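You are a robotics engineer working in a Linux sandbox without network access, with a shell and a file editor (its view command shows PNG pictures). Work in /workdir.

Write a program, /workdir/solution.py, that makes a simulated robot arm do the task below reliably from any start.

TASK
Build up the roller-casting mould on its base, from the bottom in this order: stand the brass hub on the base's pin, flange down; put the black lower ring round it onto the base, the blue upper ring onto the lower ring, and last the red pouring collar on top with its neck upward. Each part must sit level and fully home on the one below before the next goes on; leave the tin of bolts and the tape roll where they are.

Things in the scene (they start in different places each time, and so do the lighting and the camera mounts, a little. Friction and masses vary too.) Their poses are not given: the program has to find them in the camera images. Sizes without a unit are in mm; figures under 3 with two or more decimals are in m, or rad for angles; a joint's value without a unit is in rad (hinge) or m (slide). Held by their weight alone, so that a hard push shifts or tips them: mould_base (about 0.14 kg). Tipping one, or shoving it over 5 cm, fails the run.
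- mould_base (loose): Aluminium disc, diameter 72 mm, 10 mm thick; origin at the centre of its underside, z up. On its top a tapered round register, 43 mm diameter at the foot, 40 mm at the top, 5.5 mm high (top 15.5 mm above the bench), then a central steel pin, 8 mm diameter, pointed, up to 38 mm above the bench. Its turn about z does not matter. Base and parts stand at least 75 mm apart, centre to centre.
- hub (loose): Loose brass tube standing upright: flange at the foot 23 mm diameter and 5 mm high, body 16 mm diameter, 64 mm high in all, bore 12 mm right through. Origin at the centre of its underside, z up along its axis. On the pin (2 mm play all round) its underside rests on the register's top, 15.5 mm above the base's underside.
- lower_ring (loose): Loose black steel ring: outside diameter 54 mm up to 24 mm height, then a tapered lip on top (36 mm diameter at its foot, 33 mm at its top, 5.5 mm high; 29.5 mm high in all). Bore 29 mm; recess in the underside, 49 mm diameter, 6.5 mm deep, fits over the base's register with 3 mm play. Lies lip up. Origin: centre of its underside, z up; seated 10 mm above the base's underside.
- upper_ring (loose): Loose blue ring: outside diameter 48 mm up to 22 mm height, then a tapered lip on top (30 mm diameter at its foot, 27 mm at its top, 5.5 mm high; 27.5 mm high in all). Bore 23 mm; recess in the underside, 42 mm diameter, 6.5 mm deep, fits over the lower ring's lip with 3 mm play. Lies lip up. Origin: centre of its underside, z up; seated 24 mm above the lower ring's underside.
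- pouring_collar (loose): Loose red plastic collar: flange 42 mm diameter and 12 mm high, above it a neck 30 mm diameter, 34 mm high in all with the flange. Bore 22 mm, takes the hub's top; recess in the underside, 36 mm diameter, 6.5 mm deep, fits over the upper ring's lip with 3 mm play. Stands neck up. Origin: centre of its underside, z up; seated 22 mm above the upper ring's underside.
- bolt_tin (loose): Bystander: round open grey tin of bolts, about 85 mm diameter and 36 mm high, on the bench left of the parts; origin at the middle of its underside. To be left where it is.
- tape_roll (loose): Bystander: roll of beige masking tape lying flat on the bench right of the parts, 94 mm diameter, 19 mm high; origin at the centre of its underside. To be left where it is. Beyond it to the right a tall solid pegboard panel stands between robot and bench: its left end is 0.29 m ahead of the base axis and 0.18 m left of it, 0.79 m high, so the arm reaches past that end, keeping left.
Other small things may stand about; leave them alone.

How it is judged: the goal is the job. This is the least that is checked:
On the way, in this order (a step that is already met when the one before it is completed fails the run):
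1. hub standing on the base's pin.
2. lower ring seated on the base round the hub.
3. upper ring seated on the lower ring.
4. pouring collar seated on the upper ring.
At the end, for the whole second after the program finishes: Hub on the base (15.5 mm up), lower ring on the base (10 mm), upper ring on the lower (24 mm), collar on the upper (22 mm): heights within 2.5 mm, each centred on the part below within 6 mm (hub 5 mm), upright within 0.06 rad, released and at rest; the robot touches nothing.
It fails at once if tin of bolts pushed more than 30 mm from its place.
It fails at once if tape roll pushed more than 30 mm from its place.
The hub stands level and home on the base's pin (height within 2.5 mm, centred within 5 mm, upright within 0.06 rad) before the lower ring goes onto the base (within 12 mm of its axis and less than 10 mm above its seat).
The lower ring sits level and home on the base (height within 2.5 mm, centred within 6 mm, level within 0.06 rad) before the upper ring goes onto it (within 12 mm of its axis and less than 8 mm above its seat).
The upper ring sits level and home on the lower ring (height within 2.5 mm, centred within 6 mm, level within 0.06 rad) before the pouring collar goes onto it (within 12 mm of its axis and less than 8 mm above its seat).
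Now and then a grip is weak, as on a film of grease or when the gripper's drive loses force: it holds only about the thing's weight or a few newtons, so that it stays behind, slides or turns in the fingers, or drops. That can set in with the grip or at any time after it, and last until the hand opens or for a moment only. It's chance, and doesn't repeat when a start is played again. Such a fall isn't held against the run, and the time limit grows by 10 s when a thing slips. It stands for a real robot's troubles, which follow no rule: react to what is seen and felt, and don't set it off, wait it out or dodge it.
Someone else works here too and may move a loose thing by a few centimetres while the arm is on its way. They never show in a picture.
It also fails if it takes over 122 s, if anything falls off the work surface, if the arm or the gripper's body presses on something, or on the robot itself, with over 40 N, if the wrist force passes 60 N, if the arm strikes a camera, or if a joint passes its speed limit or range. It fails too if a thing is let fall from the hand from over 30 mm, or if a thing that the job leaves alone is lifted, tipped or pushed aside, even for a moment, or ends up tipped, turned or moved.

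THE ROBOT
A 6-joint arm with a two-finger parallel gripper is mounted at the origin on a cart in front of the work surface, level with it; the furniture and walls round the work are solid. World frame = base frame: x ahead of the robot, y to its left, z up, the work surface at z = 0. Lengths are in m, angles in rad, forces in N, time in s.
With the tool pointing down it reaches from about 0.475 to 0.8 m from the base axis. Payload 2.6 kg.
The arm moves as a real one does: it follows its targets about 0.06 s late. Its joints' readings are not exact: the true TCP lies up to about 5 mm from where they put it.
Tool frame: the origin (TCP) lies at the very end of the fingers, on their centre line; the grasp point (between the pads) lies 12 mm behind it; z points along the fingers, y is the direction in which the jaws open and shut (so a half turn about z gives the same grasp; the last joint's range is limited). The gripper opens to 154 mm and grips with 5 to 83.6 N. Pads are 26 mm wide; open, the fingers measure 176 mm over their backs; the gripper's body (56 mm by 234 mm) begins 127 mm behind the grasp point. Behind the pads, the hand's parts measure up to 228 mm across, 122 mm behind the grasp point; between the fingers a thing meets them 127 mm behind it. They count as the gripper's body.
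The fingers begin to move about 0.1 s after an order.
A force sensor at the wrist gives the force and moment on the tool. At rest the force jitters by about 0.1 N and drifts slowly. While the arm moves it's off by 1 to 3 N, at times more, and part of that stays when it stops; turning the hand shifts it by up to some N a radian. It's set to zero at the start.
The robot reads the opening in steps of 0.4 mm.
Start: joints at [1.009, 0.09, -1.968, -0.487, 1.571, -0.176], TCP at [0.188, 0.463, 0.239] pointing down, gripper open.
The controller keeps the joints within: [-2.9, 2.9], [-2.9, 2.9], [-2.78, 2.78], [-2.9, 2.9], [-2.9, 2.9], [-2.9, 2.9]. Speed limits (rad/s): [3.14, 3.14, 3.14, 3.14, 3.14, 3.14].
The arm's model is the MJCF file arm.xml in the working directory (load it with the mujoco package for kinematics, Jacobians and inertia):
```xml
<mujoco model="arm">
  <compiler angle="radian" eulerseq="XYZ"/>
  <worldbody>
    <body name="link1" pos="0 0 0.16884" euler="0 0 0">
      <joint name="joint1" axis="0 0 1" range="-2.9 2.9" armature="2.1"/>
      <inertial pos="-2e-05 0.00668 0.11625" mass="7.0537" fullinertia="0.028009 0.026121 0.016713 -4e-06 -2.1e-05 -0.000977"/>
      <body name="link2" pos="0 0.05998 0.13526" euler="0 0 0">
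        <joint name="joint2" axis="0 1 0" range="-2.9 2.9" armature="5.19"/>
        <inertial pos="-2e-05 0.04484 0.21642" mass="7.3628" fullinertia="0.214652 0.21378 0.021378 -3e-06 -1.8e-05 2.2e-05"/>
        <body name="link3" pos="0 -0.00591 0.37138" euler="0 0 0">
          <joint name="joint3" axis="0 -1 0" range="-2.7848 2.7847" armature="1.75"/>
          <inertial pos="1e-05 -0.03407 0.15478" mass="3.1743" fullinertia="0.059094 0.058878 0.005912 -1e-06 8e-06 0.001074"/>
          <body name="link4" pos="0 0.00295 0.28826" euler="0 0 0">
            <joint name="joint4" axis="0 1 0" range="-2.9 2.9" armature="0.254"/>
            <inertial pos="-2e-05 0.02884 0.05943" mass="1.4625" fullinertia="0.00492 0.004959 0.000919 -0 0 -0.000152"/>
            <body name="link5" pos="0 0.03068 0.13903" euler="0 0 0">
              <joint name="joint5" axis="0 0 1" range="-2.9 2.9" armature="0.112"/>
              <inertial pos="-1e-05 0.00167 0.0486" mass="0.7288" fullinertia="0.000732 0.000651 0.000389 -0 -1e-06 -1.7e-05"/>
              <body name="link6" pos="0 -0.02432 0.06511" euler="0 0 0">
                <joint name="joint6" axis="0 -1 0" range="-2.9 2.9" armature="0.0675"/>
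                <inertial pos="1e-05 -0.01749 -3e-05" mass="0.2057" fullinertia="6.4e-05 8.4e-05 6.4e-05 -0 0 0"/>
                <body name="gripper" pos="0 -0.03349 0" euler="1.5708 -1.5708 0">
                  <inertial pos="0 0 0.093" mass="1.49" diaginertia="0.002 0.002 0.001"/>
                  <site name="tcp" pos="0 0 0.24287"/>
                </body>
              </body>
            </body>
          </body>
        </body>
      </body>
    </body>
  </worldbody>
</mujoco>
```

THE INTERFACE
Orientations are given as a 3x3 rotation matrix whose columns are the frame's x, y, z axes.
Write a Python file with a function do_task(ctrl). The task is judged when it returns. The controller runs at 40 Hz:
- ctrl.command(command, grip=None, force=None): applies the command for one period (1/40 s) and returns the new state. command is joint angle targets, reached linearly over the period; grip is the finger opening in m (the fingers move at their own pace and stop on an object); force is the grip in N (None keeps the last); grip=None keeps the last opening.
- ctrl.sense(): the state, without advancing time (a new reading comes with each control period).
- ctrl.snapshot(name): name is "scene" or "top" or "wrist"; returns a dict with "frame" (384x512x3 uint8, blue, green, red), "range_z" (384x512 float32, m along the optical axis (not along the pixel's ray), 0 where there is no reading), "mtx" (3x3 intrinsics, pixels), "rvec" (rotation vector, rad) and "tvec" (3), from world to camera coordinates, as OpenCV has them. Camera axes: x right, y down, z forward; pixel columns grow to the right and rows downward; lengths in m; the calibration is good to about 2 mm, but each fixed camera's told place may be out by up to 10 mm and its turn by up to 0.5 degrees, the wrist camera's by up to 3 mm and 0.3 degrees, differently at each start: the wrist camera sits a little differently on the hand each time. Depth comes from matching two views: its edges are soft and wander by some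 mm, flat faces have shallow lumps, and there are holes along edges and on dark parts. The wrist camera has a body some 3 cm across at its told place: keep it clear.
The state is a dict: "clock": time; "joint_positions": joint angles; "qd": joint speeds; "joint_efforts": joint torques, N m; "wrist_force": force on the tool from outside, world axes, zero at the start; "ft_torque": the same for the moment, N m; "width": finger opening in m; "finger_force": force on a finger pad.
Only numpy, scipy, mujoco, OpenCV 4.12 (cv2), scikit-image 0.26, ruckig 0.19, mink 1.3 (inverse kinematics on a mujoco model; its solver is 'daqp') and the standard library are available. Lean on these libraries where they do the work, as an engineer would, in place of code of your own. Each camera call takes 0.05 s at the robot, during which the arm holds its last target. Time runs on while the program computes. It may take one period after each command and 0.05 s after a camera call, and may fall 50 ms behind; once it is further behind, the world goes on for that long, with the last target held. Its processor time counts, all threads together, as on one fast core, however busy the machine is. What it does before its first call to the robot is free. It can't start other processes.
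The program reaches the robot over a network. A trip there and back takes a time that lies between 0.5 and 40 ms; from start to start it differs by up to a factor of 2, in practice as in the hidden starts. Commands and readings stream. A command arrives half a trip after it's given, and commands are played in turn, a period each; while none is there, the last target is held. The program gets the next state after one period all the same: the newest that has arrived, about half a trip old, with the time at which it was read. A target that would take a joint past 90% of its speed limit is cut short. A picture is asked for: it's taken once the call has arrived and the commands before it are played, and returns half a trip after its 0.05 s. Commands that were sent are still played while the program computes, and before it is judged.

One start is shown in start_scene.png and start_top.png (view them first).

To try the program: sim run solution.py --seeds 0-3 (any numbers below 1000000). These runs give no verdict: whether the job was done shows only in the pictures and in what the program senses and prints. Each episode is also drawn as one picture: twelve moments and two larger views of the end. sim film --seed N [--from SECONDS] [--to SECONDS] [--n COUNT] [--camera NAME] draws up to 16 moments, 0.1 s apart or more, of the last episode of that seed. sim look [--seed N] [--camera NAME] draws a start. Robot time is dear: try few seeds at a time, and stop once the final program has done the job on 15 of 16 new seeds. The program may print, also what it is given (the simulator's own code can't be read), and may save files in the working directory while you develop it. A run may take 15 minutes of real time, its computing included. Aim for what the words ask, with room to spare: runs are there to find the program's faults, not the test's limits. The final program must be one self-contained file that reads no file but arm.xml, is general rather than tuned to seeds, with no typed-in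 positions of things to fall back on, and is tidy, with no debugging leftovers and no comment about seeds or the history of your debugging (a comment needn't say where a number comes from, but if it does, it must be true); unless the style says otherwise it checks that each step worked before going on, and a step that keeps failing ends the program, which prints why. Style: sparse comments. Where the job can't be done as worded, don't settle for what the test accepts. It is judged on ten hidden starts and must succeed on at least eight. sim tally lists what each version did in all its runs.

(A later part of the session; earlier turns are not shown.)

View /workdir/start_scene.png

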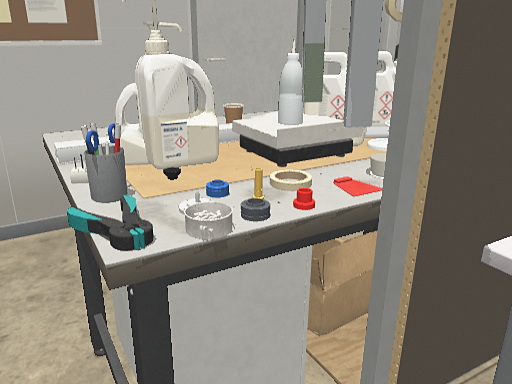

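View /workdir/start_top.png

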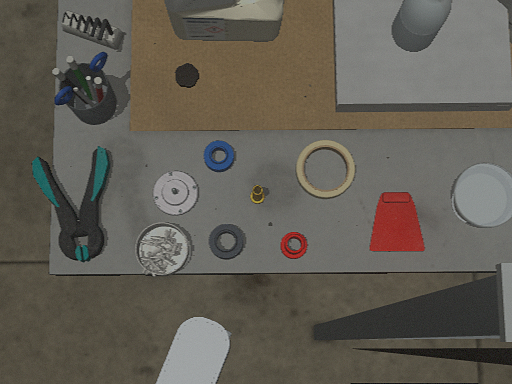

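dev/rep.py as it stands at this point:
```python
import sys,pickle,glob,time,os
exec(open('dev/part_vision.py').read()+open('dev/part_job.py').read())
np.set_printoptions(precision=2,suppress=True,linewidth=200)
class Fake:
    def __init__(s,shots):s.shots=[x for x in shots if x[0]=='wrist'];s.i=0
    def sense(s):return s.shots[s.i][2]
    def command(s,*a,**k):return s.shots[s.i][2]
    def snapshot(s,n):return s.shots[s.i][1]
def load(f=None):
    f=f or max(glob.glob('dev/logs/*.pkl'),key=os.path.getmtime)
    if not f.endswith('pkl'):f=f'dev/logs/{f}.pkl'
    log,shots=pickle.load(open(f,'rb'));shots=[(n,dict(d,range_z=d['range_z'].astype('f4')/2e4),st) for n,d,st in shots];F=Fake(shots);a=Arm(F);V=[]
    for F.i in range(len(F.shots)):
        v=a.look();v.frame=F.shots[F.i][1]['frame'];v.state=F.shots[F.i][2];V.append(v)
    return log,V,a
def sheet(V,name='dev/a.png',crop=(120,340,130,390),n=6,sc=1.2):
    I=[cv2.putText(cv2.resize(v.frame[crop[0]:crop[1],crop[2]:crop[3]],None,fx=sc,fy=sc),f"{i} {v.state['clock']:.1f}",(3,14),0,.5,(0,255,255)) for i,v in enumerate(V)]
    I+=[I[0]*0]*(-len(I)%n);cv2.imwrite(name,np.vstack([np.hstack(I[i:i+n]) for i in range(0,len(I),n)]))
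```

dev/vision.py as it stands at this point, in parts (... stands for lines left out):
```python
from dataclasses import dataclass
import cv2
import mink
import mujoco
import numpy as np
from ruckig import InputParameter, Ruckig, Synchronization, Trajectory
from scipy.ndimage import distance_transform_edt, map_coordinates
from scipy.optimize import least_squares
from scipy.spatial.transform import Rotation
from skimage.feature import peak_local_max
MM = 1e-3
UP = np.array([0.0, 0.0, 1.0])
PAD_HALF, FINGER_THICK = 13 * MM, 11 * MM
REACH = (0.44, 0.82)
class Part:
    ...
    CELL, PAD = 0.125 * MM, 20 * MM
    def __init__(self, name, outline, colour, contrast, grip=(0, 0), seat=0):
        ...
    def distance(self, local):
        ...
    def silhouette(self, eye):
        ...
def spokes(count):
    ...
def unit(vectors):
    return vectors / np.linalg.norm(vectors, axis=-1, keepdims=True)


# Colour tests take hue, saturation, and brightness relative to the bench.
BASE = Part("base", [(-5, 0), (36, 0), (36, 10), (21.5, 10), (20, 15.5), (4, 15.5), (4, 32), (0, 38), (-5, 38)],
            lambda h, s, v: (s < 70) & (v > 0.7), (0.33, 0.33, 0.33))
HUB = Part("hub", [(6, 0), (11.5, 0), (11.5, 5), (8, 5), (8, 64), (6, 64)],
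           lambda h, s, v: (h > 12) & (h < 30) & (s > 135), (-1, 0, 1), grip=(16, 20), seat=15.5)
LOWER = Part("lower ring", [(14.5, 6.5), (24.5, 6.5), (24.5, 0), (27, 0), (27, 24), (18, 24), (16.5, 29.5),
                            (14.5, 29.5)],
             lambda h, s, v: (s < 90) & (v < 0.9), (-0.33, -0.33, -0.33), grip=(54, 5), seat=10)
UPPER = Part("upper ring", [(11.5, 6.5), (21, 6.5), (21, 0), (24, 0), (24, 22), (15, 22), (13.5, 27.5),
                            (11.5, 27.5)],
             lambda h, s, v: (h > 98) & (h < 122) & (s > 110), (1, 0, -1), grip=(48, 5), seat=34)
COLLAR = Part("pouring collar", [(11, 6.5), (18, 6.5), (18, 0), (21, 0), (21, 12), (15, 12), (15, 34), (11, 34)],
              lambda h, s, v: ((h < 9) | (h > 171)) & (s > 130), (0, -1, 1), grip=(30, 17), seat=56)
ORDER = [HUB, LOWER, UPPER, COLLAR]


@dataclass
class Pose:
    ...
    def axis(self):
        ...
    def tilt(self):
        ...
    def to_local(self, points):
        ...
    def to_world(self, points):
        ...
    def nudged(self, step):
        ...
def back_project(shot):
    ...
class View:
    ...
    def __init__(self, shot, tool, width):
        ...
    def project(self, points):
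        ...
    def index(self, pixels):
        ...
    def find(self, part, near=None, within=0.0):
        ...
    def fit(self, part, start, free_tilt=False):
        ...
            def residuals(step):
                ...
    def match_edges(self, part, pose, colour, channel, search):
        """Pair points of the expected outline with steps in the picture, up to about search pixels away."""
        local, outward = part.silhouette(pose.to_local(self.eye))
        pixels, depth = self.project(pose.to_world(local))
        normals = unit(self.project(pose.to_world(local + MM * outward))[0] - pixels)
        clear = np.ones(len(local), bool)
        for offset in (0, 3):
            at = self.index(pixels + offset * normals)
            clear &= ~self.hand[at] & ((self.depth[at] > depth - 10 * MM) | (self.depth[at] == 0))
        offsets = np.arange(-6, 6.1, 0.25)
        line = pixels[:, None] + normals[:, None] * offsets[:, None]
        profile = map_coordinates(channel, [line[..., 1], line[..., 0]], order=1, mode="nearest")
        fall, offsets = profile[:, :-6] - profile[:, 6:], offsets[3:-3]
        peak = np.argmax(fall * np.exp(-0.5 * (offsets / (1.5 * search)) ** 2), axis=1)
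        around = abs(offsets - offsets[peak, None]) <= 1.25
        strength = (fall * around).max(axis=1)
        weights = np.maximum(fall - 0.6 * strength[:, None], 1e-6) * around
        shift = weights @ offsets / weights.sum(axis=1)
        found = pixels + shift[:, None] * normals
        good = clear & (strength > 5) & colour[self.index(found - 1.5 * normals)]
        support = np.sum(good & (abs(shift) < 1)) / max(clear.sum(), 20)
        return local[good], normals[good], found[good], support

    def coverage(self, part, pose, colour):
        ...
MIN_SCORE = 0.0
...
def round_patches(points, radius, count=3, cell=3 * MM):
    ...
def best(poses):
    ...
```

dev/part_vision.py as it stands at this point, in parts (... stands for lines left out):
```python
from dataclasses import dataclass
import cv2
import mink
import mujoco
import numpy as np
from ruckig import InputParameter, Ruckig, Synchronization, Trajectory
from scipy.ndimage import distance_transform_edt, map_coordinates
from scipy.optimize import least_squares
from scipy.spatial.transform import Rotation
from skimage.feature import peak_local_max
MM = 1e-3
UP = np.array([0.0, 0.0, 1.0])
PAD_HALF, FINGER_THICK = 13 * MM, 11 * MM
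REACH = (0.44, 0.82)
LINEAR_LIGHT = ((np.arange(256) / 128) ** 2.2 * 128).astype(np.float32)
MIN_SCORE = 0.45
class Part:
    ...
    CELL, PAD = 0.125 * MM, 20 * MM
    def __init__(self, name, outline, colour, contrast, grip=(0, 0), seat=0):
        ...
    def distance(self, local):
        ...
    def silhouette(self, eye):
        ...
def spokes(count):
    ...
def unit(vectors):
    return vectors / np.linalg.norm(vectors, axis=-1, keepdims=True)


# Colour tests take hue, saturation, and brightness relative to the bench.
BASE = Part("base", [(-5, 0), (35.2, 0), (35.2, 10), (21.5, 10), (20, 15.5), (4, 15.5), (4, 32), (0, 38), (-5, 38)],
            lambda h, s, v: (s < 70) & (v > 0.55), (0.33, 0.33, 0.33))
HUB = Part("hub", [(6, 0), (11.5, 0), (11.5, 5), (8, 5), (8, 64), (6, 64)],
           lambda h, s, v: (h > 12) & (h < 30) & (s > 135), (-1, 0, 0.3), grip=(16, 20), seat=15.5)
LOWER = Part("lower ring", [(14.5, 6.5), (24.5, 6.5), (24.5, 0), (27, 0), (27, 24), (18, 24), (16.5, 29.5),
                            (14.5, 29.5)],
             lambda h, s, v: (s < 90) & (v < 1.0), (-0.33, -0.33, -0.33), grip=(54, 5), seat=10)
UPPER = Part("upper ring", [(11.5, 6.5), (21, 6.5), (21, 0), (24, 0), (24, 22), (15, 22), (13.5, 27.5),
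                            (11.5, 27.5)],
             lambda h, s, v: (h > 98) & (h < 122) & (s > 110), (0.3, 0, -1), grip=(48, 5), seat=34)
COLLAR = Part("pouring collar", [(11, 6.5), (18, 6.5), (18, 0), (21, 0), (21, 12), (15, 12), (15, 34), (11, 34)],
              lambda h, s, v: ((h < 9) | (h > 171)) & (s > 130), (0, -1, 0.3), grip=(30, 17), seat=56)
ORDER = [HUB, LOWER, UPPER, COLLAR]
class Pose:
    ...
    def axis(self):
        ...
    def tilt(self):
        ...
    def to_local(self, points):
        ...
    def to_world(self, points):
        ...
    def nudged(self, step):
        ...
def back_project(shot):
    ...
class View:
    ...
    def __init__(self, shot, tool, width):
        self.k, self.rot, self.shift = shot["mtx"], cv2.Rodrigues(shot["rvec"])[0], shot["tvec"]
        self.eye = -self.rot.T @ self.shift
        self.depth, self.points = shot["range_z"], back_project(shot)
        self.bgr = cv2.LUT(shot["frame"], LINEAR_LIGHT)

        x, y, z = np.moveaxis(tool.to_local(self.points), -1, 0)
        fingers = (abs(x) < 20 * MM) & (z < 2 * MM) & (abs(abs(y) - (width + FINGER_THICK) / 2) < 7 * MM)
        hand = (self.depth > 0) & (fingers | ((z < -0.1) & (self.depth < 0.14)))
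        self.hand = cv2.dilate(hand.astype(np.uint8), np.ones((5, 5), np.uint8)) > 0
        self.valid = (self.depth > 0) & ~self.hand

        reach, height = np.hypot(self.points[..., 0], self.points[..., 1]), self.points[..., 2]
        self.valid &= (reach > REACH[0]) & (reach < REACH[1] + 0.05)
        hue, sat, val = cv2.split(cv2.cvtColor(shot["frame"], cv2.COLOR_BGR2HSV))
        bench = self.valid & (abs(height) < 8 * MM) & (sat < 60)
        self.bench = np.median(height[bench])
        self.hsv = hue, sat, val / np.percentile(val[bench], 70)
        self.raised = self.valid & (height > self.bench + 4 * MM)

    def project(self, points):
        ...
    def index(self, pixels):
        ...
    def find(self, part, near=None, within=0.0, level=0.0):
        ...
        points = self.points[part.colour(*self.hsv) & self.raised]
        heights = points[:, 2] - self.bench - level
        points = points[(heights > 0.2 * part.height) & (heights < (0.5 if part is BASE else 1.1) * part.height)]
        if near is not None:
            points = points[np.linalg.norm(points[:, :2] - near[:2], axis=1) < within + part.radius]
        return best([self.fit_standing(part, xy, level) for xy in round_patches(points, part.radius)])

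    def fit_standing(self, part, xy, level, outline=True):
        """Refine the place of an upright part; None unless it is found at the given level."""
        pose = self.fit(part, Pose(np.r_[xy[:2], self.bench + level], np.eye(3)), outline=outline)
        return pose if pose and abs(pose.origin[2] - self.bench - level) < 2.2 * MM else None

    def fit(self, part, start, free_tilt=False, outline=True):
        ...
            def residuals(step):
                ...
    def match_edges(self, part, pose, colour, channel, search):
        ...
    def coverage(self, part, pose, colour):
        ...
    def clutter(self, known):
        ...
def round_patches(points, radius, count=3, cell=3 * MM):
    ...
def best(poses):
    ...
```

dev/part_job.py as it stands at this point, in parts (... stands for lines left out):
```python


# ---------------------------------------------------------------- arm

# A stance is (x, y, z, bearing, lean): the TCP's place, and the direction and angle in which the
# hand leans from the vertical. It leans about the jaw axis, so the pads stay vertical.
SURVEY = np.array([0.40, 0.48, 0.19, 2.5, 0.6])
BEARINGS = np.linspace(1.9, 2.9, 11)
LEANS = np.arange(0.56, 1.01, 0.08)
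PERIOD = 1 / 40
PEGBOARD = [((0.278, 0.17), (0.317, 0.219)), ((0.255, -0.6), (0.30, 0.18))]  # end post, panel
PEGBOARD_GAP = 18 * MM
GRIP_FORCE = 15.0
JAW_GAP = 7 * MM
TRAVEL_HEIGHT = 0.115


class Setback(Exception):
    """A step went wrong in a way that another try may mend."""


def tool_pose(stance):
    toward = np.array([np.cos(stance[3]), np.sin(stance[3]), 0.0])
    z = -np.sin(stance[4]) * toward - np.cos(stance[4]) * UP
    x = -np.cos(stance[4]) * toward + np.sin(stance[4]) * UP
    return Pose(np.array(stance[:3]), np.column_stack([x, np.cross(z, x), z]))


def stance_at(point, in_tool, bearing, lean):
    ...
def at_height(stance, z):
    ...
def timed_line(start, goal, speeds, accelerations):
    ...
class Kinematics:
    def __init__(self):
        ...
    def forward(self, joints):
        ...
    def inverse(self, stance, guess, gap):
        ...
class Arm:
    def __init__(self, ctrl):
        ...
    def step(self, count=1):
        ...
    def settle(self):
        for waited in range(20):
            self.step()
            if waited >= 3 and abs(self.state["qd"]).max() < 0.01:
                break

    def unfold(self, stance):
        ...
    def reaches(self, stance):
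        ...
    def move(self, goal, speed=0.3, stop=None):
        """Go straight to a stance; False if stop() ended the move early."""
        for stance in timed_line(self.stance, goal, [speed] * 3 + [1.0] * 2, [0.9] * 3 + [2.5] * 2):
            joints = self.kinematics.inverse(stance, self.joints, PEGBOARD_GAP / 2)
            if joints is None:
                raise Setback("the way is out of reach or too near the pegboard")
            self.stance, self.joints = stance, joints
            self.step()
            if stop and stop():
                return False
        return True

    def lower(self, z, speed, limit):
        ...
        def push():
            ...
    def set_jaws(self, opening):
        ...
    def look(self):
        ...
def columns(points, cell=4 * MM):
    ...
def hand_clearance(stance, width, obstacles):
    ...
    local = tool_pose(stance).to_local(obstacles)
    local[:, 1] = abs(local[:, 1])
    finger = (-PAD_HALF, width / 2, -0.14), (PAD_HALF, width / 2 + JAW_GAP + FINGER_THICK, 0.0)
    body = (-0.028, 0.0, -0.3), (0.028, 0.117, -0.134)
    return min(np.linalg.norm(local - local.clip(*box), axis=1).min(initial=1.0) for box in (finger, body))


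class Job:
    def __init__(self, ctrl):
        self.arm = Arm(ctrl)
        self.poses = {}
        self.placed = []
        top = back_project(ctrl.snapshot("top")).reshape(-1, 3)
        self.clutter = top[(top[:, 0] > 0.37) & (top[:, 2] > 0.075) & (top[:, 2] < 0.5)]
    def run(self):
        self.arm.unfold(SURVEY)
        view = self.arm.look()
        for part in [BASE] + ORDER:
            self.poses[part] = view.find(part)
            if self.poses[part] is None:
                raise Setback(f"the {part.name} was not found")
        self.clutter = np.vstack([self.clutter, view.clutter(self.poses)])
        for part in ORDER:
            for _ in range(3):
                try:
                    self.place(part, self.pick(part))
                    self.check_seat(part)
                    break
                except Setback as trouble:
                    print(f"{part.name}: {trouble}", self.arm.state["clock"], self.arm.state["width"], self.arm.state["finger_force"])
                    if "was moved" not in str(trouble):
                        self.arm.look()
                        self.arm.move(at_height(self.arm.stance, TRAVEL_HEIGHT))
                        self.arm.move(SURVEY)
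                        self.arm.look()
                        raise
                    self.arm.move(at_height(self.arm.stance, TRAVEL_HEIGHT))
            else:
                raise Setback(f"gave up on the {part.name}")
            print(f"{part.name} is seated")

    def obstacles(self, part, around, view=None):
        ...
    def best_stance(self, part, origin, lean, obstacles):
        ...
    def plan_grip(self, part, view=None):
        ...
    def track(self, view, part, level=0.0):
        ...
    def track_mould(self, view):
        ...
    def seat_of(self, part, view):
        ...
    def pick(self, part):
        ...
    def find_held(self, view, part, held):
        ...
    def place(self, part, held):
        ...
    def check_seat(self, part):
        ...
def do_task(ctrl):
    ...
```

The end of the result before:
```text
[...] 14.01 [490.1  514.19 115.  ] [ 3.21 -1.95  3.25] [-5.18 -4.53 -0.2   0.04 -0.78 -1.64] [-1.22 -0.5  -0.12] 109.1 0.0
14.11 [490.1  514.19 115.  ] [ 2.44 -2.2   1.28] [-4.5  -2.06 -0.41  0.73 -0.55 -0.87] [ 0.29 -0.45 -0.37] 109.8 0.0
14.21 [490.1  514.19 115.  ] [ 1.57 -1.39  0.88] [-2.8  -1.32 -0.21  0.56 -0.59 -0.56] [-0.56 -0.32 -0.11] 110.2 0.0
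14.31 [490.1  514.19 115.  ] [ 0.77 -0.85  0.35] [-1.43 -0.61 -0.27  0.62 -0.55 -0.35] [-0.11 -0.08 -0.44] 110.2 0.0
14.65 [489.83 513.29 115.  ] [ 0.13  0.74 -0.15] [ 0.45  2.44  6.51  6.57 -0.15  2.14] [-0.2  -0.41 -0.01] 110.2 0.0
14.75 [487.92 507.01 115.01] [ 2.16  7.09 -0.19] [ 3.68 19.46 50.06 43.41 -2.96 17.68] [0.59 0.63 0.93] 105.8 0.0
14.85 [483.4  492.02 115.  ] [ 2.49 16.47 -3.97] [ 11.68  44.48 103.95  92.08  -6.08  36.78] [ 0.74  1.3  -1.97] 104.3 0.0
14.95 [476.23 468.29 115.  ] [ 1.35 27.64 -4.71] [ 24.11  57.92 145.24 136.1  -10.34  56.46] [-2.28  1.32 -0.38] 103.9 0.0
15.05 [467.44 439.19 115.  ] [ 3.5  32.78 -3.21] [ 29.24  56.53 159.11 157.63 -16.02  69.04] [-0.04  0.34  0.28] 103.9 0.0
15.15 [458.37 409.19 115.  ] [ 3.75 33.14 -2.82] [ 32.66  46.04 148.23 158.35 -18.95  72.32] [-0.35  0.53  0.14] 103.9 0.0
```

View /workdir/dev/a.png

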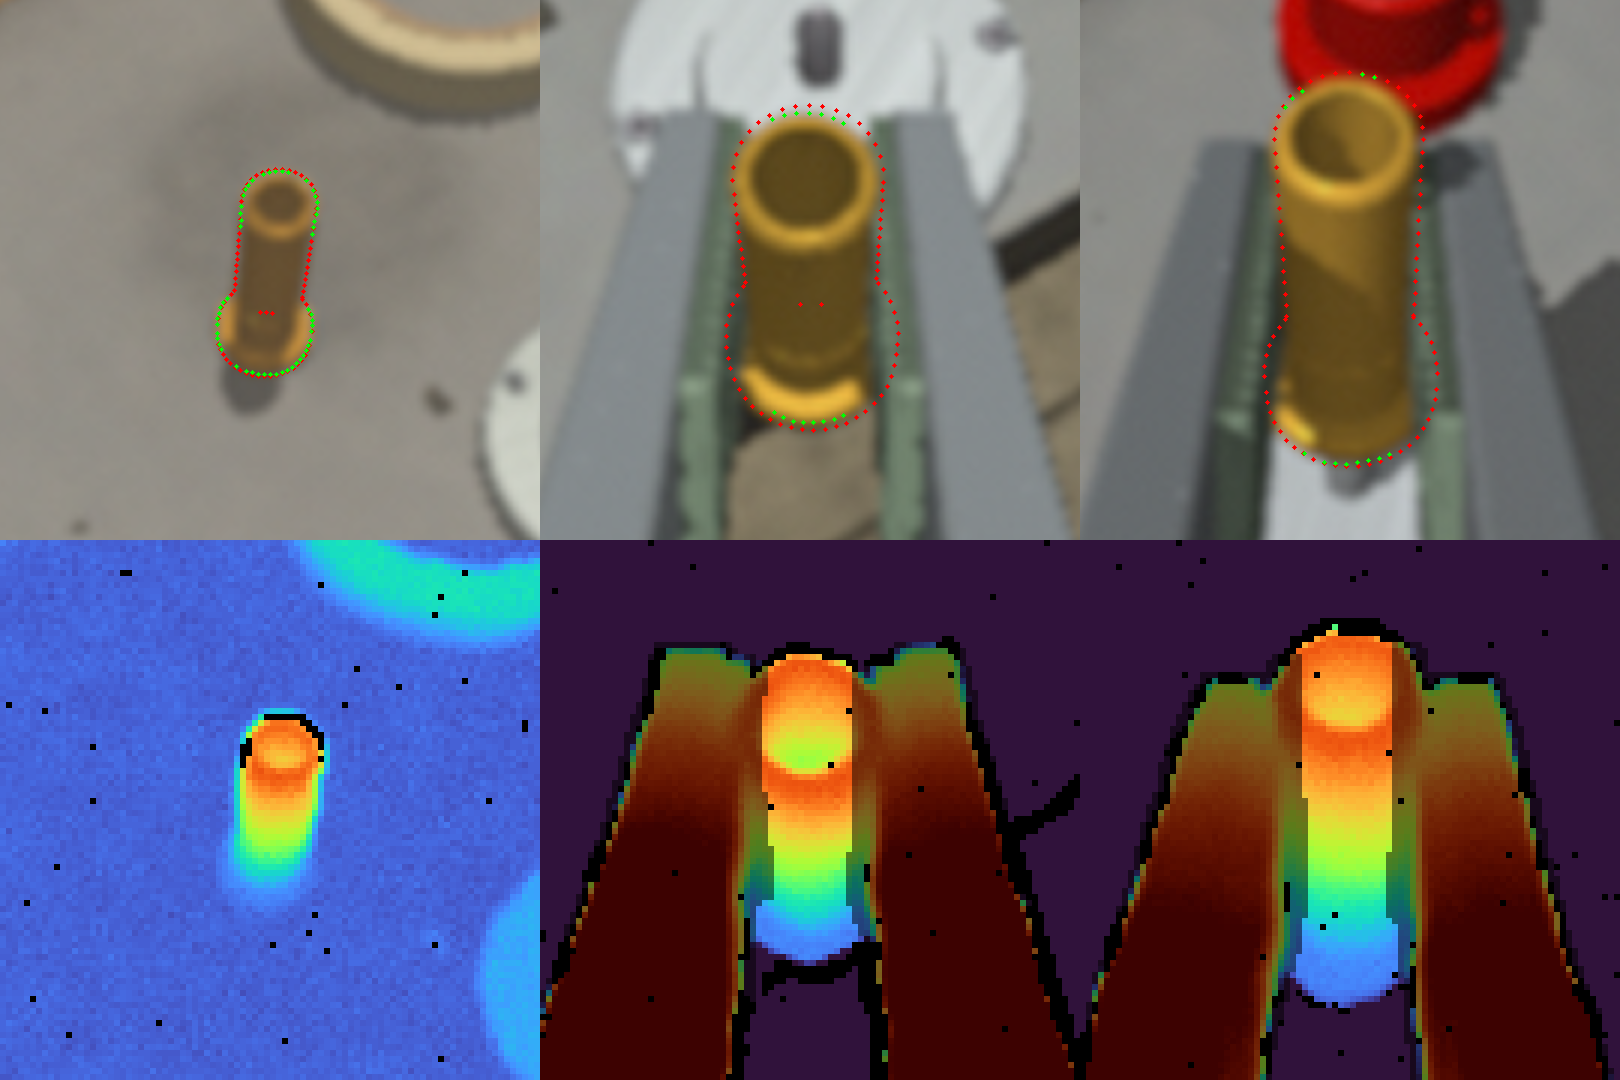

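```bash
cd /workdir; python - <<'E'
s=open('dev/part_vision.py').read()
s=s.replace("(h > 12) & (h < 30) & (s > 135)","(h > 10) & (h < 30) & (s > 95)")
s=s.replace("(s > 110), (0.3","(s > 90), (0.3").replace("(s > 130), (0, -1","(s > 110), (0, -1")
s=s.replace('''        clear = np.ones(len(local), bool)
        for offset in (0, 3):
            at = self.index(pixels + offset * normals)
            clear &= ~self.hand[at] & ((self.depth[at] > depth - 10 * MM) | (self.depth[at] == 0))
''','''        clear = self.nearest[self.index(pixels + 2 * normals)] > depth - 12 * MM
''')
s=s.replace('''        self.bgr = cv2''','''        self.nearest = cv2.erode(np.where(self.depth > 0, self.depth, 9), np.ones((5, 5), np.uint8))
        self.bgr = cv2''')
s=s.replace("(abs(shift) < 1)","(abs(shift) < 1.5)")
s=s.replace('''    def fit_standing(''','''    def find_fallen(self, part, others):
        """The best match for a part lying any way up, among what the other parts don't explain."""
        points = self.points[part.colour(*self.hsv) & self.raised & (self.points[..., 2] < 0.13)]
        for other, pose in others.items():
            points = points[other.distance(pose.to_local(points)) > 3 * MM]
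        poses = []
        for xy in round_patches(points, part.radius, count=5):
            patch = points[np.linalg.norm(points[:, :2] - xy, axis=1) < max(part.radius, part.height)]
            top = np.percentile(patch[:, 2], 95)
            for axis in [UP, -UP, *spokes(8)]:
                extent = part.height / 2 if axis[2] else part.radius
                middle = np.r_[xy if axis[2] else np.median(patch[:, :2], axis=0), top - extent]
                start = Pose(middle - axis * part.height / 2, Rotation.align_vectors(axis, UP)[0].as_matrix())
                rough = self.fit(part, start, free_tilt=True, outline=False)
                poses.append(rough and self.fit(part, rough, free_tilt=True))
                if poses[-1] and poses[-1].score > 0.8:
                    return poses[-1]
        return best(poses)

    def fit_standing(''')
open('dev/part_vision.py','w').write(s)

s=open('dev/part_job.py').read()
s=s.replace('''        for waited in range(20):
            self.step()
            if waited >= 3 and abs(self.state["qd"]).max() < 0.01:
                break
''','''        for waited in range(20):
            self.step()
            if waited >= 3 and abs(self.state["qd"]).max() < 0.02:
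                break
''')
s=s.replace("[0.9] * 3 + [2.5] * 2","[min(0.9, 0.1 + 3 * speed)] * 3 + [2.5] * 2")
a=s.index("class Job:")
s=s[:a]+'''def lean_for(held):
    """The lean at which the held part is upright."""
    return np.arctan2(held.axis[0], -held.axis[2])


def toward(bearing):
    return np.array([np.cos(bearing), np.sin(bearing), 0.0])


class Job:
    def __init__(self, ctrl):
        self.arm = Arm(ctrl)
        self.poses = {}
        self.placed = []
        self.held = None  # the carried part's pose in the tool frame
        top = back_project(ctrl.snapshot("top")).reshape(-1, 3)
        self.clutter = top[(top[:, 0] > 0.37) & (top[:, 2] > 0.075) & (top[:, 2] < 0.5)]

    def run(self):
        self.arm.unfold(SURVEY)
        self.survey()
        for part in ORDER:
            self.install(part)
            self.placed.append(part)
            print(f"{part.name} is home", self.arm.state["clock"])

    def survey(self):
        for spot in SURVEY_SHIFTS:
            self.arm.move(SURVEY + spot)
            view = self.arm.look()
            found = {part: self.poses.get(part) or view.find(part) for part in [BASE] + ORDER}
            self.poses = {part: pose for part, pose in found.items() if pose}
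            print("survey", [round(p.score, 2) for p in self.poses.values()])
            if len(self.poses) == len(found):
                self.clutter = np.vstack([self.clutter, view.clutter(self.poses)])
                return
        raise Setback("could not find the " + ", ".join(part.name for part in found if not found[part]))

    def install(self, part):
        self.spare_spot = self.poses[part].origin
        for attempt in range(ATTEMPTS):
            try:
                if attempt:
                    self.search(part)
                    if self.near_seat(part) and self.is_home(part):
                        return
                self.pick(part)
                self.place(part)
                if self.is_home(part):
                    return
                raise Setback("it is not home")
            except Setback as trouble:
                print(f"{part.name}: {trouble}", self.arm.state["clock"], self.arm.state["width"], self.arm.state["finger_force"])
                self.let_go(part)
        raise Setback(f"gave up on the {part.name} after {ATTEMPTS} tries")

    # -- planning

    def obstacles(self, part, around, view=None):
        points = [self.clutter] + [pose.to_world(other.skin) for other, pose in self.poses.items() if other is not part]
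        if view:
            points.append(view.clutter(self.poses))
        points = np.vstack(points)
        return columns(points[np.linalg.norm(points[:, :2] - around[:2], axis=1) < 0.25])

    def best_stance(self, part, point, in_tool, lean, obstacles):
        """(merit, stance) that brings in_tool to point with the most room; the stance is None if none is in reach."""
        options = []
        for bearing in BEARINGS:
            stance = stance_at(point, in_tool, bearing, lean)
            room = min(hand_clearance(stance, part.grip_width, obstacles), 15 * MM)
            options.append((room - 3 * MM * abs(bearing - BEARINGS.mean()) - 5 * MM * lean, stance))
        options.sort(key=lambda option: -option[0])
        return next((option for option in options if self.arm.reaches(option[1])), (-np.inf, None))

    def grip_point(self, part):
        """Where the pads' lowest corners go."""
        pose = self.poses[part]
        middle = pose.origin + pose.axis * (part.grip_height + 10 * MM)
        return np.r_[middle[:2], pose.origin[2] + part.grip_height]

    def plan_grip(self, part, view=None):
        """The stance to grip in. Its lean has to suit the seat too, as the part must stay upright."""
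        corner = np.array([-PAD_HALF, self.arm.jaw_centre, 0.0])
        here, there = self.grip_point(part), self.poses[BASE].origin + (part.seat + part.grip_height) * UP
        around_here, around_there = self.obstacles(part, here, view), self.obstacles(part, there, view)
        options = []
        for lean in LEANS:
            merit, stance = self.best_stance(part, here, corner, lean, around_here)
            if stance is not None:
                options.append((min(merit, self.best_stance(part, there, corner, lean, around_there)[0]), stance))
        merit, stance = max(options, key=lambda option: option[0], default=(-np.inf, None))
        if merit == -np.inf:
            raise Setback("it is out of reach")
        print("  plan", part.name, np.round(stance, 3), round(merit, 4), round(hand_clearance(stance, part.grip_width, around_here), 4))
        return stance

    def plan_delivery(self, part, point):
        """The stance in which the held part stands upright at point."""
        stance = self.best_stance(part, point, self.held.origin, lean_for(self.held), self.obstacles(part, point))[1]
        if stance is None:
            raise Setback("its place is out of reach with this grip")
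        return stance

    def seat_of(self, part):
        """Where the part belongs: between the axes of the hub and of the part below, as both have play."""
        guides = {HUB: [BASE], LOWER: [BASE, HUB], UPPER: [LOWER, HUB], COLLAR: [UPPER, HUB]}[part]
        return np.r_[np.mean([self.poses[guide].origin[:2] for guide in guides], axis=0), self.bench + part.seat]

    def near_seat(self, part):
        return np.linalg.norm((self.poses[part].origin - self.poses[BASE].origin)[:2]) < 10 * MM

    # -- looking

    def look(self):
        view = self.arm.look()
        self.bench = view.bench
        return view

    def track(self, view, part):
        """Update the pose of a part that waits to be picked; returns how far it has moved."""
        old = self.poses[part]
        if old.tilt == 0:
            new = view.fit_standing(part, old.origin, 0.0) or view.find(part, old.origin, 0.08)
        else:
            new = view.fit(part, old, free_tilt=True)
        if new is None:
            raise Setback("lost sight of it")
        self.poses[part] = new
        print("  track", part.name, np.round((new.origin - old.origin) * 1e3, 1), round(new.score, 2), round((new.origin[2] - view.bench) * 1e3, 1))
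        return np.linalg.norm(new.origin - old.origin)

    def track_mould(self, view, stack):
        """Update the base and the parts on it, led by the highest in sight. False if none is."""
        for lead in reversed([BASE] + stack):
            old = self.poses[lead].origin
            found = view.fit_standing(lead, old, lead.seat) or view.find(lead, old, 0.06, lead.seat)
            if found and (found.score > 0.6 or np.linalg.norm(found.origin - old) < 3 * MM):
                break
        else:
            return False
        shift = found.origin - old
        print("  mould", lead.name, np.round(shift * 1e3, 1), round(found.score, 2), round((found.origin[2] - view.bench - lead.seat) * 1e3, 1))
        for part in [BASE] + stack:
            expected = self.poses[part].origin + shift
            pose = found if part is lead else view.fit_standing(part, expected, part.seat)
            trusted = pose and pose.score > 0.6 and np.linalg.norm(pose.origin - expected) < 5 * MM
            self.poses[part] = pose if trusted else Pose(expected, np.eye(3))
        return True

    def track_held(self, view, part):
        """Update the carried part's place in the hand; returns how far it has slid."""
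        expected = Pose(view.tool.to_world(self.held.origin), view.tool.rot @ self.held.rot)
        starts = (Pose(expected.origin - drop * MM * UP, expected.rot) for drop in (0, 8, 16, 28))
        pose = next(filter(None, (view.fit(part, start, free_tilt=True) for start in starts)), None)
        if pose is None or not self.gripping(part):
            raise Setback("it slipped")
        tilt = pose.tilt
        if pose.tilt < 0.045:  # less than the camera can tell
            pose = view.fit(part, Pose(pose.origin, np.eye(3))) or pose
        self.poses[part] = pose
        self.held = Pose(view.tool.to_local(pose.origin), view.tool.rot.T @ pose.rot)
        print("  held", np.round(self.held.origin * 1e3, 1), "shift", np.round((pose.origin - expected.origin) * 1e3, 1), round(pose.score, 2), round(tilt, 3), round(self.arm.state["clock"], 1))
        return expected.origin[2] - pose.origin[2]

    def gripping(self, part):
        return abs(self.arm.state["width"] - part.grip_width) < 3 * MM

    def search(self, part):
        """Find a part again, first from where the hand is, then from further up."""
        others = {other: pose for other, pose in self.poses.items() if other is not part}
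        for stance in [self.arm.stance] + [SURVEY + spot for spot in SURVEY_SHIFTS]:
            self.arm.move(stance)
            view = self.look()
            pose = view.find(part)
            if pose is None or pose.score < 0.6:
                pose = view.find_fallen(part, others)
            if pose and pose.score > 0.55:
                self.poses[part] = pose
                print("  search", np.round(pose.origin * 1e3, 1), np.round(pose.axis, 2), round(pose.score, 2))
                if pose.tilt > 0.6:
                    raise Failure(f"the {part.name} has fallen over")
                return
        raise Failure(f"the {part.name} is nowhere to be seen")

    def is_home(self, part):
        arm = self.arm
        self.rise()
        arm.opening = 0.11
        centre = self.poses[BASE].origin
        arm.move(np.r_[centre[:2] + 0.02 * toward(arm.stance[3])[:2], TRAVEL_HEIGHT, arm.stance[3], max(arm.stance[4], 0.8)])
        view = self.look()
        pose = view.fit_standing(part, self.poses[part].origin, part.seat) or view.find(part, centre, 0.06, part.seat)
        if pose is None:
            return False
        shift = pose.origin - self.poses[part].origin
        if np.linalg.norm(shift[:2]) > 8 * MM:
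            self.track_mould(view, self.placed)
        self.poses[part] = pose
        self.track_mould(view, self.placed + [part])
        free = view.fit(part, pose, free_tilt=True)
        print("  seat", np.round((pose.origin - self.seat_of(part)) * 1e3, 1), free and round(free.tilt, 3))
        return bool(free) and free.tilt < 0.06 and np.linalg.norm((pose.origin - self.seat_of(part))[:2]) < 4.5 * MM

    # -- handling

    def rise(self):
        self.arm.move(at_height(self.arm.stance, max(self.arm.stance[2], TRAVEL_HEIGHT)), 0.12)

    def carry(self, part, stance, speed):
        if not self.arm.move(stance, speed, stop=lambda: not self.gripping(part)):
            raise Setback("it slipped")

    def pick(self, part):
        arm = self.arm
        arm.opening = part.grip_width + 0.05
        for _ in range(4):
            grip, planned = self.plan_grip(part), self.grip_point(part)
            arm.move(at_height(grip, max(TRAVEL_HEIGHT, grip[2] + part.height)))
            if self.track(self.look(), part) > 4 * MM:
                continue
            arm.opening = part.grip_width + 2 * JAW_GAP
            above = grip + np.r_[self.grip_point(part) - planned, 0, 0]
            arm.move(at_height(above, above[2] + part.height - part.grip_height + 12 * MM), 0.15)
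            if self.track(self.look(), part) < 4 * MM:
                break
            self.rise()
        else:
            raise Setback("it does not stay put")
        grip[:3] += self.grip_point(part) - planned
        arm.move(at_height(grip, arm.stance[2]))
        if not arm.lower(grip[2], 0.05, 7.0):
            raise Setback("the fingers met something")
        arm.set_jaws(0.0)
        if not self.gripping(part):
            raise Setback("the grip missed")
        tool, pose = tool_pose(arm.stance), self.poses[part]
        self.held = Pose(tool.to_local(pose.origin) * [1, 0, 1] + [0, arm.jaw_centre, 0], tool.rot.T @ pose.rot)
        self.carry(part, at_height(arm.stance, arm.stance[2] + 12 * MM), 0.1)
        if self.track_held(self.look(), part) > 3.5 * MM:
            raise Setback("it slides in the fingers")

    def hover_height(self, part):
        """The height of the carried part's underside on its way."""
        return (BASE.height if part is HUB else HUB.seat + HUB.height) + 14 * MM

    def place(self, part):
        arm, hover = self.arm, self.hover_height(part)
        for _ in range(4):
            if self.poses[part].origin[2] < self.bench + hover - 3 * MM:
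                self.carry(part, at_height(arm.stance, arm.stance[2] + self.bench + hover - self.poses[part].origin[2]), 0.15)
            bearing = self.plan_delivery(part, self.seat_of(part))[3]

            def holding_at(point, height):
                return stance_at(np.r_[point[:2], self.bench + height], self.held.origin, bearing, lean_for(self.held))

            self.carry(part, holding_at(self.seat_of(part) + 0.06 * toward(bearing), hover), 0.3)
            view = self.look()
            self.track_held(view, part)
            if not self.track_mould(view, self.placed):
                continue
            seat = self.seat_of(part)
            bearing = self.plan_delivery(part, seat)[3]
            self.carry(part, holding_at(seat, hover), 0.15)
            view = self.look()
            self.track_held(view, part)
            base = view.fit_standing(BASE, self.poses[BASE].origin, 0.0, outline=False)
            print("  base again", base and (np.round((base.origin - self.poses[BASE].origin) * 1e3, 1), round(base.score, 2)))
            if base is None or np.linalg.norm(base.origin - self.poses[BASE].origin) > 6 * MM:
                continue
            goal = holding_at(seat, part.seat)
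            self.carry(part, at_height(goal, arm.stance[2]), 0.15)
            if arm.lower(goal[2] + 9 * MM, 0.025 if part is HUB else 0.045, 6.0):
                arm.lower(goal[2] - 2.5 * MM, 0.012, 3.5)
            self.track_held(self.look(), part)
            print("  down", np.round((self.poses[part].origin - seat) * 1e3, 1), arm.state["wrist_force"].round(1))
            if self.poses[part].origin[2] < self.bench + part.seat + 2 * MM:
                return self.release(part)
        raise Setback("it does not go home")

    def release(self, part):
        self.arm.set_jaws(max(part.grip_width, self.arm.state["width"]) + 2 * JAW_GAP)
        self.held = None

    def let_go(self, part):
        """Empty the hand without dropping anything, and get clear."""
        arm = self.arm
        if self.held and self.gripping(part):
            underside = tool_pose(arm.stance).to_world(self.held.origin)
            if np.linalg.norm((underside - self.spare_spot)[:2]) > 10 * MM and underside[2] > 20 * MM:
                arm.move(at_height(arm.stance, arm.stance[2] + self.hover_height(part) - underside[2]), 0.12)
                arm.move(at_height(self.plan_delivery(part, self.spare_spot), arm.stance[2]))
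            arm.lower(self.bench + PAD_HALF * np.sin(arm.stance[4]) + 3 * MM, 0.04, 3.5)
        self.release(part)
        self.rise()


def do_task(ctrl):
    try:
        Job(ctrl).run()
    except (Setback, Failure) as trouble:
        print(f"stopped: {trouble}")
'''
s=s.replace('''def tool_pose(stance):''','''class Failure(Exception):
    """The job cannot go on."""


def tool_pose(stance):''')
s=s.replace("BEARINGS = ","SURVEY_SHIFTS = np.array([[0, 0, 0, 0, 0], [0.06, 0.03, -0.03, -0.1, 0.1], [-0.04, -0.04, -0.03, 0, 0]])\nATTEMPTS = 6\nBEARINGS = ",1)
s=s.replace("            view = self.arm.look()\n            found","            view = self.look()\n            found")
open('dev/part_job.py','w').write(s)
E
python dev/t3.py | head -3; cat dev/part_vision.py dev/part_job.py dev/wrap.py > dev/try1.py; sim run dev/try1.py --seeds 3-6
```

```text
hub [499.71 372.71   6.07] bench 1.465303719766482 cov 0.8675266317195823 sup 1.0 80
hub [369.58 344.52  55.8 ] bench 3.191964509082116 cov 0.9692368323445927 sup 0.84375 32
hub [504.27 499.36  53.12] bench 1.5275807757518132 cov 0.985286647080218 sup 0.7948717948717948 31
seed 3: ran (56.87 s, 2.0 s of it while the program computed)
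  peaks (forces smoothed over 0.04 s; joint_speed as a share of its limit): {'wrist_N': 5.38, 'joint_speed': 0.59}; upsets: ['hub was moved 25 mm at 1.4 s']
  printed:
    survey [np.float64(0.93), np.float64(0.86), np.float64(0.99), np.float64(0.81), np.float64(0.92)]
      plan hub [0.562 0.448 0.034 2.4   0.72 ] 0.001 0.0261
      track hub [ 0.1 -1.1 -1.2] 0.91 0.1
      track hub [ 0.1  0.1 -0.4] 0.91 -0.3
      held [-26.9   0.6  14.8] shift [-0.6  0.5 -0.3] 0.81 0.023 7.3
      held [-26.8   0.4  14.9] shift [0.2 0.1 0. ] 0.8 0.022 9.4
      mould base [-0.9 -0.3 -0.9] 0.92 -0.4
      held [-26.8   0.3  14.8] shift [0.  0.2 0. ] 0.97 0.018 10.5
      base again (array([-0.9, -1.7, -0.3]), np.float64(0.97))
      held [-26.9   0.5  14.6] shift [-0.3 -0.   0. ] 0.96 0.008 13.6
      down [ 0.4  0.3 -1.5] [-0.5 -0.7  3.5]
      mould hub [-0.  0. -0.] 0.79 -1.0
      seat [ 0.8  0.8 -1. ] 0.018
    hub is home 15.825
      plan lower ring [0.434 0.412 0.018 2.4   0.8  ] 0.001 0.0216
      track lower ring [-0.5  0.1 -0.4] 1.0 -0.6
      track lower ring [-0.   0.1 -0.4] 0.98 -0.7
      held [-16.1   0.3   3.5] shift [ 0.4 -0.1  0.3] 0.81 0.012 20.4
      held [-15.8   0.3   3.9] shift [ 0.4 -0.2 -0.1] 0.84 0.015 22.4
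      mould hub [-0.   0.8  1. ] 0.75 -0.3
      held [-15.9   0.3   3.8] shift [-0.1  0.   0.1] 0.87 0.012 23.5
      base again (array([-1. , -1.2, -0.5]), np.float64(1.0))
      held [-15.8   0.3   3.5] shift [-0.1  0.1  0.3] 0.92 0.008 27.3
      down [ 0.7  0.3 -1.1] [-0.4 -1.1  2.8]
      mould lower ring [ 0. -0. -0.] 0.91 -0.4
      seat [ 1.2  1.2 -0.4] 0.027
    lower ring is home 29.5
      plan upper ring [0.517 0.488 0.019 2.4   0.8  ] 0.001 0.0195
      track upper ring [-0.1 -0.5 -0.7] 0.88 -0.3
      track upper ring [-0.1  0.1 -0.2] 0.87 -0.3
      held [-16.3   0.3   3.5] shift [0.3 0.1 0.2] 0.8 0.008 34.3
      held [-16.3   0.3   3.5] shift [ 0. -0.  0.] 0.9 0.009 36.5
      mould lower ring [0.1 0.4 0.1] 0.8 -0.5
      held [-16.3   0.2   3.6] shift [ 0.1 -0.  -0. ] 0.86 0.015 37.5
      base again (array([-1. , -0.7, -0.3]), np.float64(0.99))
      held [-16.3   0.3   3.5] shift [-0.1  0.   0. ] 0.98 0.007 40.7
      down [ 0.8  0.3 -1.4] [-0.6 -1.1  3.2]
      mould upper ring [ 0. -0.  0.] 0.9 -0.6
      seat [ 0.9  0.9 -0.6] 0.005
    upper ring is home 42.8
      plan pouring collar [0.508 0.365 0.03  2.3   0.8  ] 0.0039 0.0325
      track pouring collar [-0.5 -0.5 -0.6] 0.96 -0.6
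      track pouring collar [-0.   0.1 -0.4] 0.92 -0.8
      held [-25.1   0.3  11.6] shift [0.1 0.2 0.2] 0.92 0.009 47.4
      held [-25.2   0.4  11.5] shift [-0.1  0.   0. ] 0.95 0.008 49.5
      mould upper ring [-0.1  0.3  0.3] 0.86 -0.5
      held [-25.    0.3  11.6] shift [ 0.2 -0.   0.1] 0.94 0.01 50.5
      base again (array([-0.6, -0.9, -0.4]), np.float64(0.83))
      held [-24.9   0.4  11.3] shift [-0.2  0.1  0.3] 0.76 0.003 53.3
      down [ 0.4  0.2 -1.4] [-1.  -1.   4.7]
      mould pouring collar [ 0. -0. -0.] 0.81 -1.0
      seat [ 0.5  0.8 -1. ] 0.019
    pouring collar is home 55.175
    /workdir/dev/logs/221046688.pkl
seed 4: ran (55.75 s, 1.68 s of it while the program computed)
  peaks (forces smoothed over 0.04 s; joint_speed as a share of its limit): {'wrist_N': 5.6, 'joint_speed': 0.5}
  printed:
    survey [np.float64(0.99), np.float64(0.79), np.float64(0.99), np.float64(0.7), np.float64(0.84)]
      plan hub [0.52 0.49 0.03 2.4  0.8 ] 0.0004 0.0275
      track hub [ 0.6 -1.4 -0.8] 0.92 -0.4
      track hub [-0.2  0.1 -0. ] 0.93 -0.5
      held [-27.    0.6  13.4] shift [-0.1  0.1  0.6] 0.91 0.021 7.2
      held [-27.7   0.2  14.1] shift [ 0.3  0.3 -1. ] 0.97 0.014 8.9
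      mould base [-0.6 -0.5  0.6] 1.0 0.0
      held [-27.8   0.5  14.3] shift [-0.2 -0.3 -0.2] 0.97 0.004 9.9
      base again (array([-0.3, -0.3, -0.3]), np.float64(0.99))
      held [-26.7   0.4  13.6] shift [ 0.2 -0.2  1.2] 0.91 0.004 12.9
      down [ 0.8  0.1 -0.5] [0.7 1.2 0.7]
      mould hub [-0.  0.  0.] 0.76 -0.5
      seat [ 1.   0.3 -0.5] 0.009
    hub is home 15.0917
      plan lower ring [0.44  0.409 0.013 2.4   0.8  ] 0.0007 0.0244
      track lower ring [-0.3 -0.3  0.5] 0.98 -0.4
      track lower ring [ 0.1  0.2 -0. ] 0.95 -0.4
      held [-16.3   0.3   3. ] shift [0.1 0.3 0.5] 0.91 0.007 19.5
      held [-16.3   0.4   3.2] shift [ 0.  -0.1 -0.1] 0.87 0.007 21.3
      mould hub [0.1 0.2 0.3] 0.79 -0.1
      held [-16.2   0.4   3.3] shift [ 0.  -0.1 -0. ] 0.8 0.014 22.4
      base again (array([-1.2, -0.5, -0.4]), np.float64(0.99))
      held [-16.3   0.5   3.1] shift [-0.2  0.1  0.1] 0.84 0.017 26.1
      down [ 1.2  0.4 -0. ] [0.1 0.1 4. ]
      mould lower ring [-0.  0.  0.] 0.92 -0.1
      seat [ 1.5  0.7 -0.1] 0.034
    lower ring is home 28.4583
      plan upper ring [0.579 0.429 0.013 2.7   0.8  ] 0.0006 0.0102
      track upper ring [-0.4 -1.2  0.3] 0.82 -0.6
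      track upper ring [-0.1  0.3  0.1] 0.87 -0.4
      held [-17.2   0.4   3.5] shift [-0.3  0.4 -0.4] 0.93 0.003 33.3
      held [-17.2   0.3   3.4] shift [0. 0. 0.] 0.91 0.003 35.6
      mould lower ring [0.4 0.2 0.3] 0.98 0.2
      held [-17.2   0.3   3.6] shift [ 0.1 -0.1 -0.1] 0.88 0.006 36.7
      base again (array([-1.4,  0.1, -0.3]), np.float64(0.98))
      held [-17.2   0.5   3.5] shift [-0.2  0.   0.1] 0.94 0.006 39.8
      down [ 1.   0.4 -0.1] [0.3 0.5 3.7]
      mould upper ring [ 0. -0. -0.] 0.92 -0.1
      seat [ 1.4  0.7 -0.1] 0.014
    upper ring is home 41.9083
      plan pouring collar [0.436 0.307 0.025 2.4   0.88 ] 0.0017 0.0306
      track pouring collar [-0.7  0.3  0.7] 0.9 -0.8
      track pouring collar [-0.1  0.3  0. ] 0.89 -0.7
      held [-25.9   0.4  11. ] shift [ 0.4 -0.1  0.1] 0.96 0.01 46.3
      held [-25.9   0.3  11. ] shift [-0.   0.1 -0. ] 0.93 0.01 48.4
      mould upper ring [0.3 0.4 1. ] 0.68 0.7
      held [-25.9   0.3  11.1] shift [ 0.  -0.1  0. ] 0.91 0.009 49.9
      base again (array([-1.7, -0.7, -0.6]), np.float64(0.89))
      held [-25.9   0.4  11. ] shift [-0.1  0.  -0. ] 0.71 0.002 52.4
      down [ 0.6  0.5 -0.4] [-0.6 -0.   4.8]
      mould pouring collar [-0.  0. -0.] 0.84 -0.1
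      seat [ 0.3  0.2 -0.1] 0.016
    pouring collar is home 54.225
    /workdir/dev/logs/221076686.pkl
seed 5: ran (57.35 s, 1.88 s of it while the program computed)
  peaks (forces smoothed over 0.04 s; joint_speed as a share of its limit): {'wrist_N': 5.57, 'joint_speed': 0.48}
  printed:
    survey [np.float64(0.99), np.float64(0.83), np.float64(0.96), np.float64(0.73), np.float64(0.88)]
      plan hub [0.435 0.31  0.032 2.4   0.8  ] 0.001 0.0431
      track hub [-0.2 -0.3 -0.3] 0.93 -0.3
      track hub [-0.2  0.2 -0.5] 0.88 -0.7
      held [-27.6   1.3  14.2] shift [ 0.1 -0.  -0.4] 0.96 0.017 7.3
      held [-27.5   1.   14.4] shift [ 0.3  0.1 -0.1] 0.96 0.014 9.2
      mould base [-0.5  0.5  0.6] 0.98 -0.3
      held [-27.8   1.2  14.4] shift [-0.3 -0.  -0.1] 0.93 0.013 10.3
      base again (array([-1.1, -1.1, -0.4]), np.float64(0.98))
      held [-27.6   1.3  14.2] shift [-0.  -0.   0.2] 0.96 0.009 13.6
      down [ 0.7 -0.1 -1.1] [-0.6 -0.6  4.9]
      mould hub [-0.  0.  0.] 0.75 -0.9
      seat [ 1.   0.1 -0.9] 0.016
    hub is home 15.7083
      plan lower ring [0.577 0.427 0.017 2.3   0.8  ] 0.001 0.013
      track lower ring [-0.8 -0.6  0.3] 0.9 0.1
      track lower ring [-0.  -0.1 -0.3] 0.93 -0.1
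      held [-16.5   1.1   3.3] shift [0.1 0.2 0.2] 0.96 0.016 20.6
      held [-16.5   1.1   3.3] shift [-0.  -0.  -0.1] 0.83 0.007 23.0
      mould hub [-0.   0.   0.3] 0.82 -0.7
      held [-16.4   1.    3.2] shift [0.1 0.  0.2] 0.8 0.008 24.0
      base again (array([-0.3, -1. , -0.4]), np.float64(0.99))
      held [-16.4   1.1   3.2] shift [-0.1 -0.1 -0. ] 0.89 0.01 27.7
      down [ 1.   0.6 -0.9] [-0.2 -0.8  4.3]
      mould lower ring [ 0. -0. -0.] 0.88 -0.4
      seat [ 1.4  1.1 -0.4] 0.036
    lower ring is home 30.0083
      plan upper ring [0.516 0.492 0.014 2.4   0.56 ] 0.0024 0.0168
      track upper ring [-0.4 -0.6 -0.4] 0.94 -0.1
      track upper ring [-0.4  0.2 -0.3] 0.95 -0.4
      held [-15.6   1.3   3.6] shift [-0.2  0.2  0.6] 0.97 0.006 34.6
      held [-15.5   1.1   3.5] shift [0.1 0.1 0.2] 0.89 0.014 36.8
      mould lower ring [-0.1 -0.2 -0.6] 0.83 -0.4
      held [-15.6   1.1   3.5] shift [ 0.  0. -0.] 0.85 0.013 37.8
      base again (array([-0.8, -0.2, -0.8]), np.float64(0.95))
      held [-15.5   1.2   3.3] shift [-0.1 -0.1  0.1] 0.98 0.007 41.0
      down [ 0.9  0.3 -0.9] [-0.3 -0.8  5.1]
      mould upper ring [0. 0. 0.] 0.88 -0.5
      seat [ 0.8  0.7 -0.5] 0.007
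    upper ring is home 43.4667
      plan pouring collar [0.512 0.361 0.028 2.3   0.8  ] 0.0015 0.0101
      track pouring collar [-0.9 -0.2  0.5] 0.92 -0.5
      track pouring collar [-0.3  0.1 -0.2] 0.89 -0.5
      held [-25.7   1.1  11.4] shift [-0.3  0.6 -0.1] 0.97 0.006 48.0
      held [-25.8   1.   11.4] shift [ 0.1  0.1 -0. ] 0.91 0.006 50.1
      mould upper ring [-0.1  0.2  0.4] 0.87 -0.3
      held [-25.6   1.1  11.5] shift [ 0.  -0.2  0.1] 0.79 0.007 51.2
      base again (array([ 0.2, -0.8, -0.3]), np.float64(0.95))
      held [-25.6   1.1  11.3] shift [-0.1  0.1  0.1] 0.72 0.013 53.9
      down [ 0.7  0.4 -1.2] [-0.2 -0.6  3.8]
      mould pouring collar [ 0. -0.  0.] 0.69 -0.9
      seat [ 0.3  0.9 -0.9] 0.018
    pouring collar is home 55.7417
    /workdir/dev/logs/221056336.pkl
seed 6: ran (58.55 s, 1.86 s of it while the program computed)
  peaks (forces smoothed over 0.04 s; joint_speed as a share of its limit): {'wrist_N': 5.31, 'joint_speed': 0.89}
  printed:
    survey [np.float64(0.98), np.float64(0.83), np.float64(0.99), np.float64(0.8), np.float64(0.94)]
      plan hub [0.516 0.489 0.034 2.4   0.8  ] -0.0003 0.0199
      track hub [-0.1 -0.3 -0.5] 0.92 -0.2
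      track hub [-0.1  0.1 -0.2] 0.85 -0.3
      held [-27.3   1.4  14.4] shift [ 0.3 -0.2 -0.3] 0.97 0.015 7.2
      held [-27.2   1.1  14.2] shift [0.1 0.2 0.2] 0.93 0.016 9.2
      mould base [-1.   0.4 -1.1] 0.99 -0.4
      held [-27.3   1.3  14.2] shift [-0.1 -0.1 -0.1] 0.97 0.005 10.2
      base again (array([-0.5, -1.2, -0.2]), np.float64(0.99))
      held [-27.3   1.3  14.3] shift [ 0.  -0.  -0.1] 0.96 0.007 13.5
      down [ 0.9  0.3 -1.5] [-0.6 -1.7  4.6]
      mould hub [-0. -0. -0.] 0.77 -0.5
      seat [ 0.7  1.  -0.5] 0.016
    hub is home 15.575
      plan lower ring [0.57  0.431 0.019 2.4   0.8  ] 0.0001 0.0176
      track lower ring [ 0.2 -1.  -0.9] 0.99 -0.3
      track lower ring [-0.   0.2 -0.2] 0.99 -0.2
      held [-16.7   1.1   3.7] shift [ 0.3  0.1 -0.2] 0.96 0.006 20.5
      held [-16.6   1.1   3.5] shift [-0.1  0.1  0.2] 0.8 0.005 23.1
      mould hub [-0.2 -1.1 -1. ] 0.82 -0.8
      held [-16.6   1.1   3.5] shift [ 0.  -0.   0.1] 0.87 0.005 24.5
      base again (array([-0.3, -0.6,  0.5]), np.float64(0.98))
      held [-16.6   1.1   3.4] shift [-0.1  0.1  0.1] 0.91 0.009 28.2
      down [ 0.8  0.3 -0.5] [-0.3 -1.6  4.1]
      mould lower ring [-0.  0.  0.] 0.91 -0.5
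      seat [ 0.6 -0.1 -0.5] 0.025
    lower ring is home 30.5583
      plan upper ring [0.505 0.362 0.019 2.3   0.8  ] 0.0015 0.017
      track upper ring [-0.4 -0.2 -0.6] 0.93 -0.4
      track upper ring [-0.   0.1 -0.4] 0.92 -0.5
      held [-16.6   1.2   3.4] shift [0.1 0.2 0.1] 0.97 0.007 35.5
      held [-18.7   1.1   5.1] shift [-0.1  0.2 -2.7] 0.87 0.011 37.6
      mould lower ring [0.2 0.2 0.1] 0.87 -0.5
      held [-18.7   1.1   5.3] shift [ 0.1 -0.  -0.1] 0.79 0.015 39.1
      base again (array([-0.8, -2.9, -1.2]), np.float64(0.93))
      held [-18.7   1.    5.2] shift [-0.1  0.1  0.1] 0.93 0.019 42.2
      down [ 0.6 -0.2 -1.8] [-0.7 -0.8  4.3]
      mould upper ring [-0.  0. -0.] 0.91 -0.8
      seat [ 1.1  2.2 -0.8] 0.01
    upper ring is home 44.375
      plan pouring collar [0.441 0.414 0.03  2.4   0.8  ] 0.0023 0.0151
      track pouring collar [-0.5  0.3 -0.6] 0.94 -0.7
      track pouring collar [-0.1  0.2 -0.3] 0.93 -0.7
      held [-25.1   1.1  11.9] shift [0.2 0.1 0. ] 0.96 0.007 49.3
      held [-25.1   1.1  11.8] shift [-0.1  0.1  0. ] 0.97 0.013 51.2
      mould upper ring [0.  2.1 1.7] 0.85 -0.3
      held [-25.1   1.2  11.8] shift [ 0.1 -0.1  0. ] 0.9 0.007 52.3
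      base again (array([-0.2, -0.6, -0.6]), np.float64(0.94))
      held [-25.1   1.3  11.7] shift [-0.2  0.   0.1] 0.88 0.012 55.1
      down [ 0.4  0.1 -1.4] [-1.1 -1.5  5.1]
      mould pouring collar [-0. -0.  0.] 0.86 -1.0
      seat [ 0.4  0.7 -1. ] 0.008
    pouring collar is home 56.9333
    /workdir/dev/logs/221054193.pkl
seed 3 drawn, picture: /workdir/pics/film_14_3.png
seed 4 drawn, picture: /workdir/pics/film_14_4.png
seed 5 drawn, picture: /workdir/pics/film_14_5.png
seed 6 drawn, picture: /workdir/pics/film_14_6.png
4 run
Exception ignored on flushing sys.stdout:
BrokenPipeError: [Errno 32] Broken pipe
```

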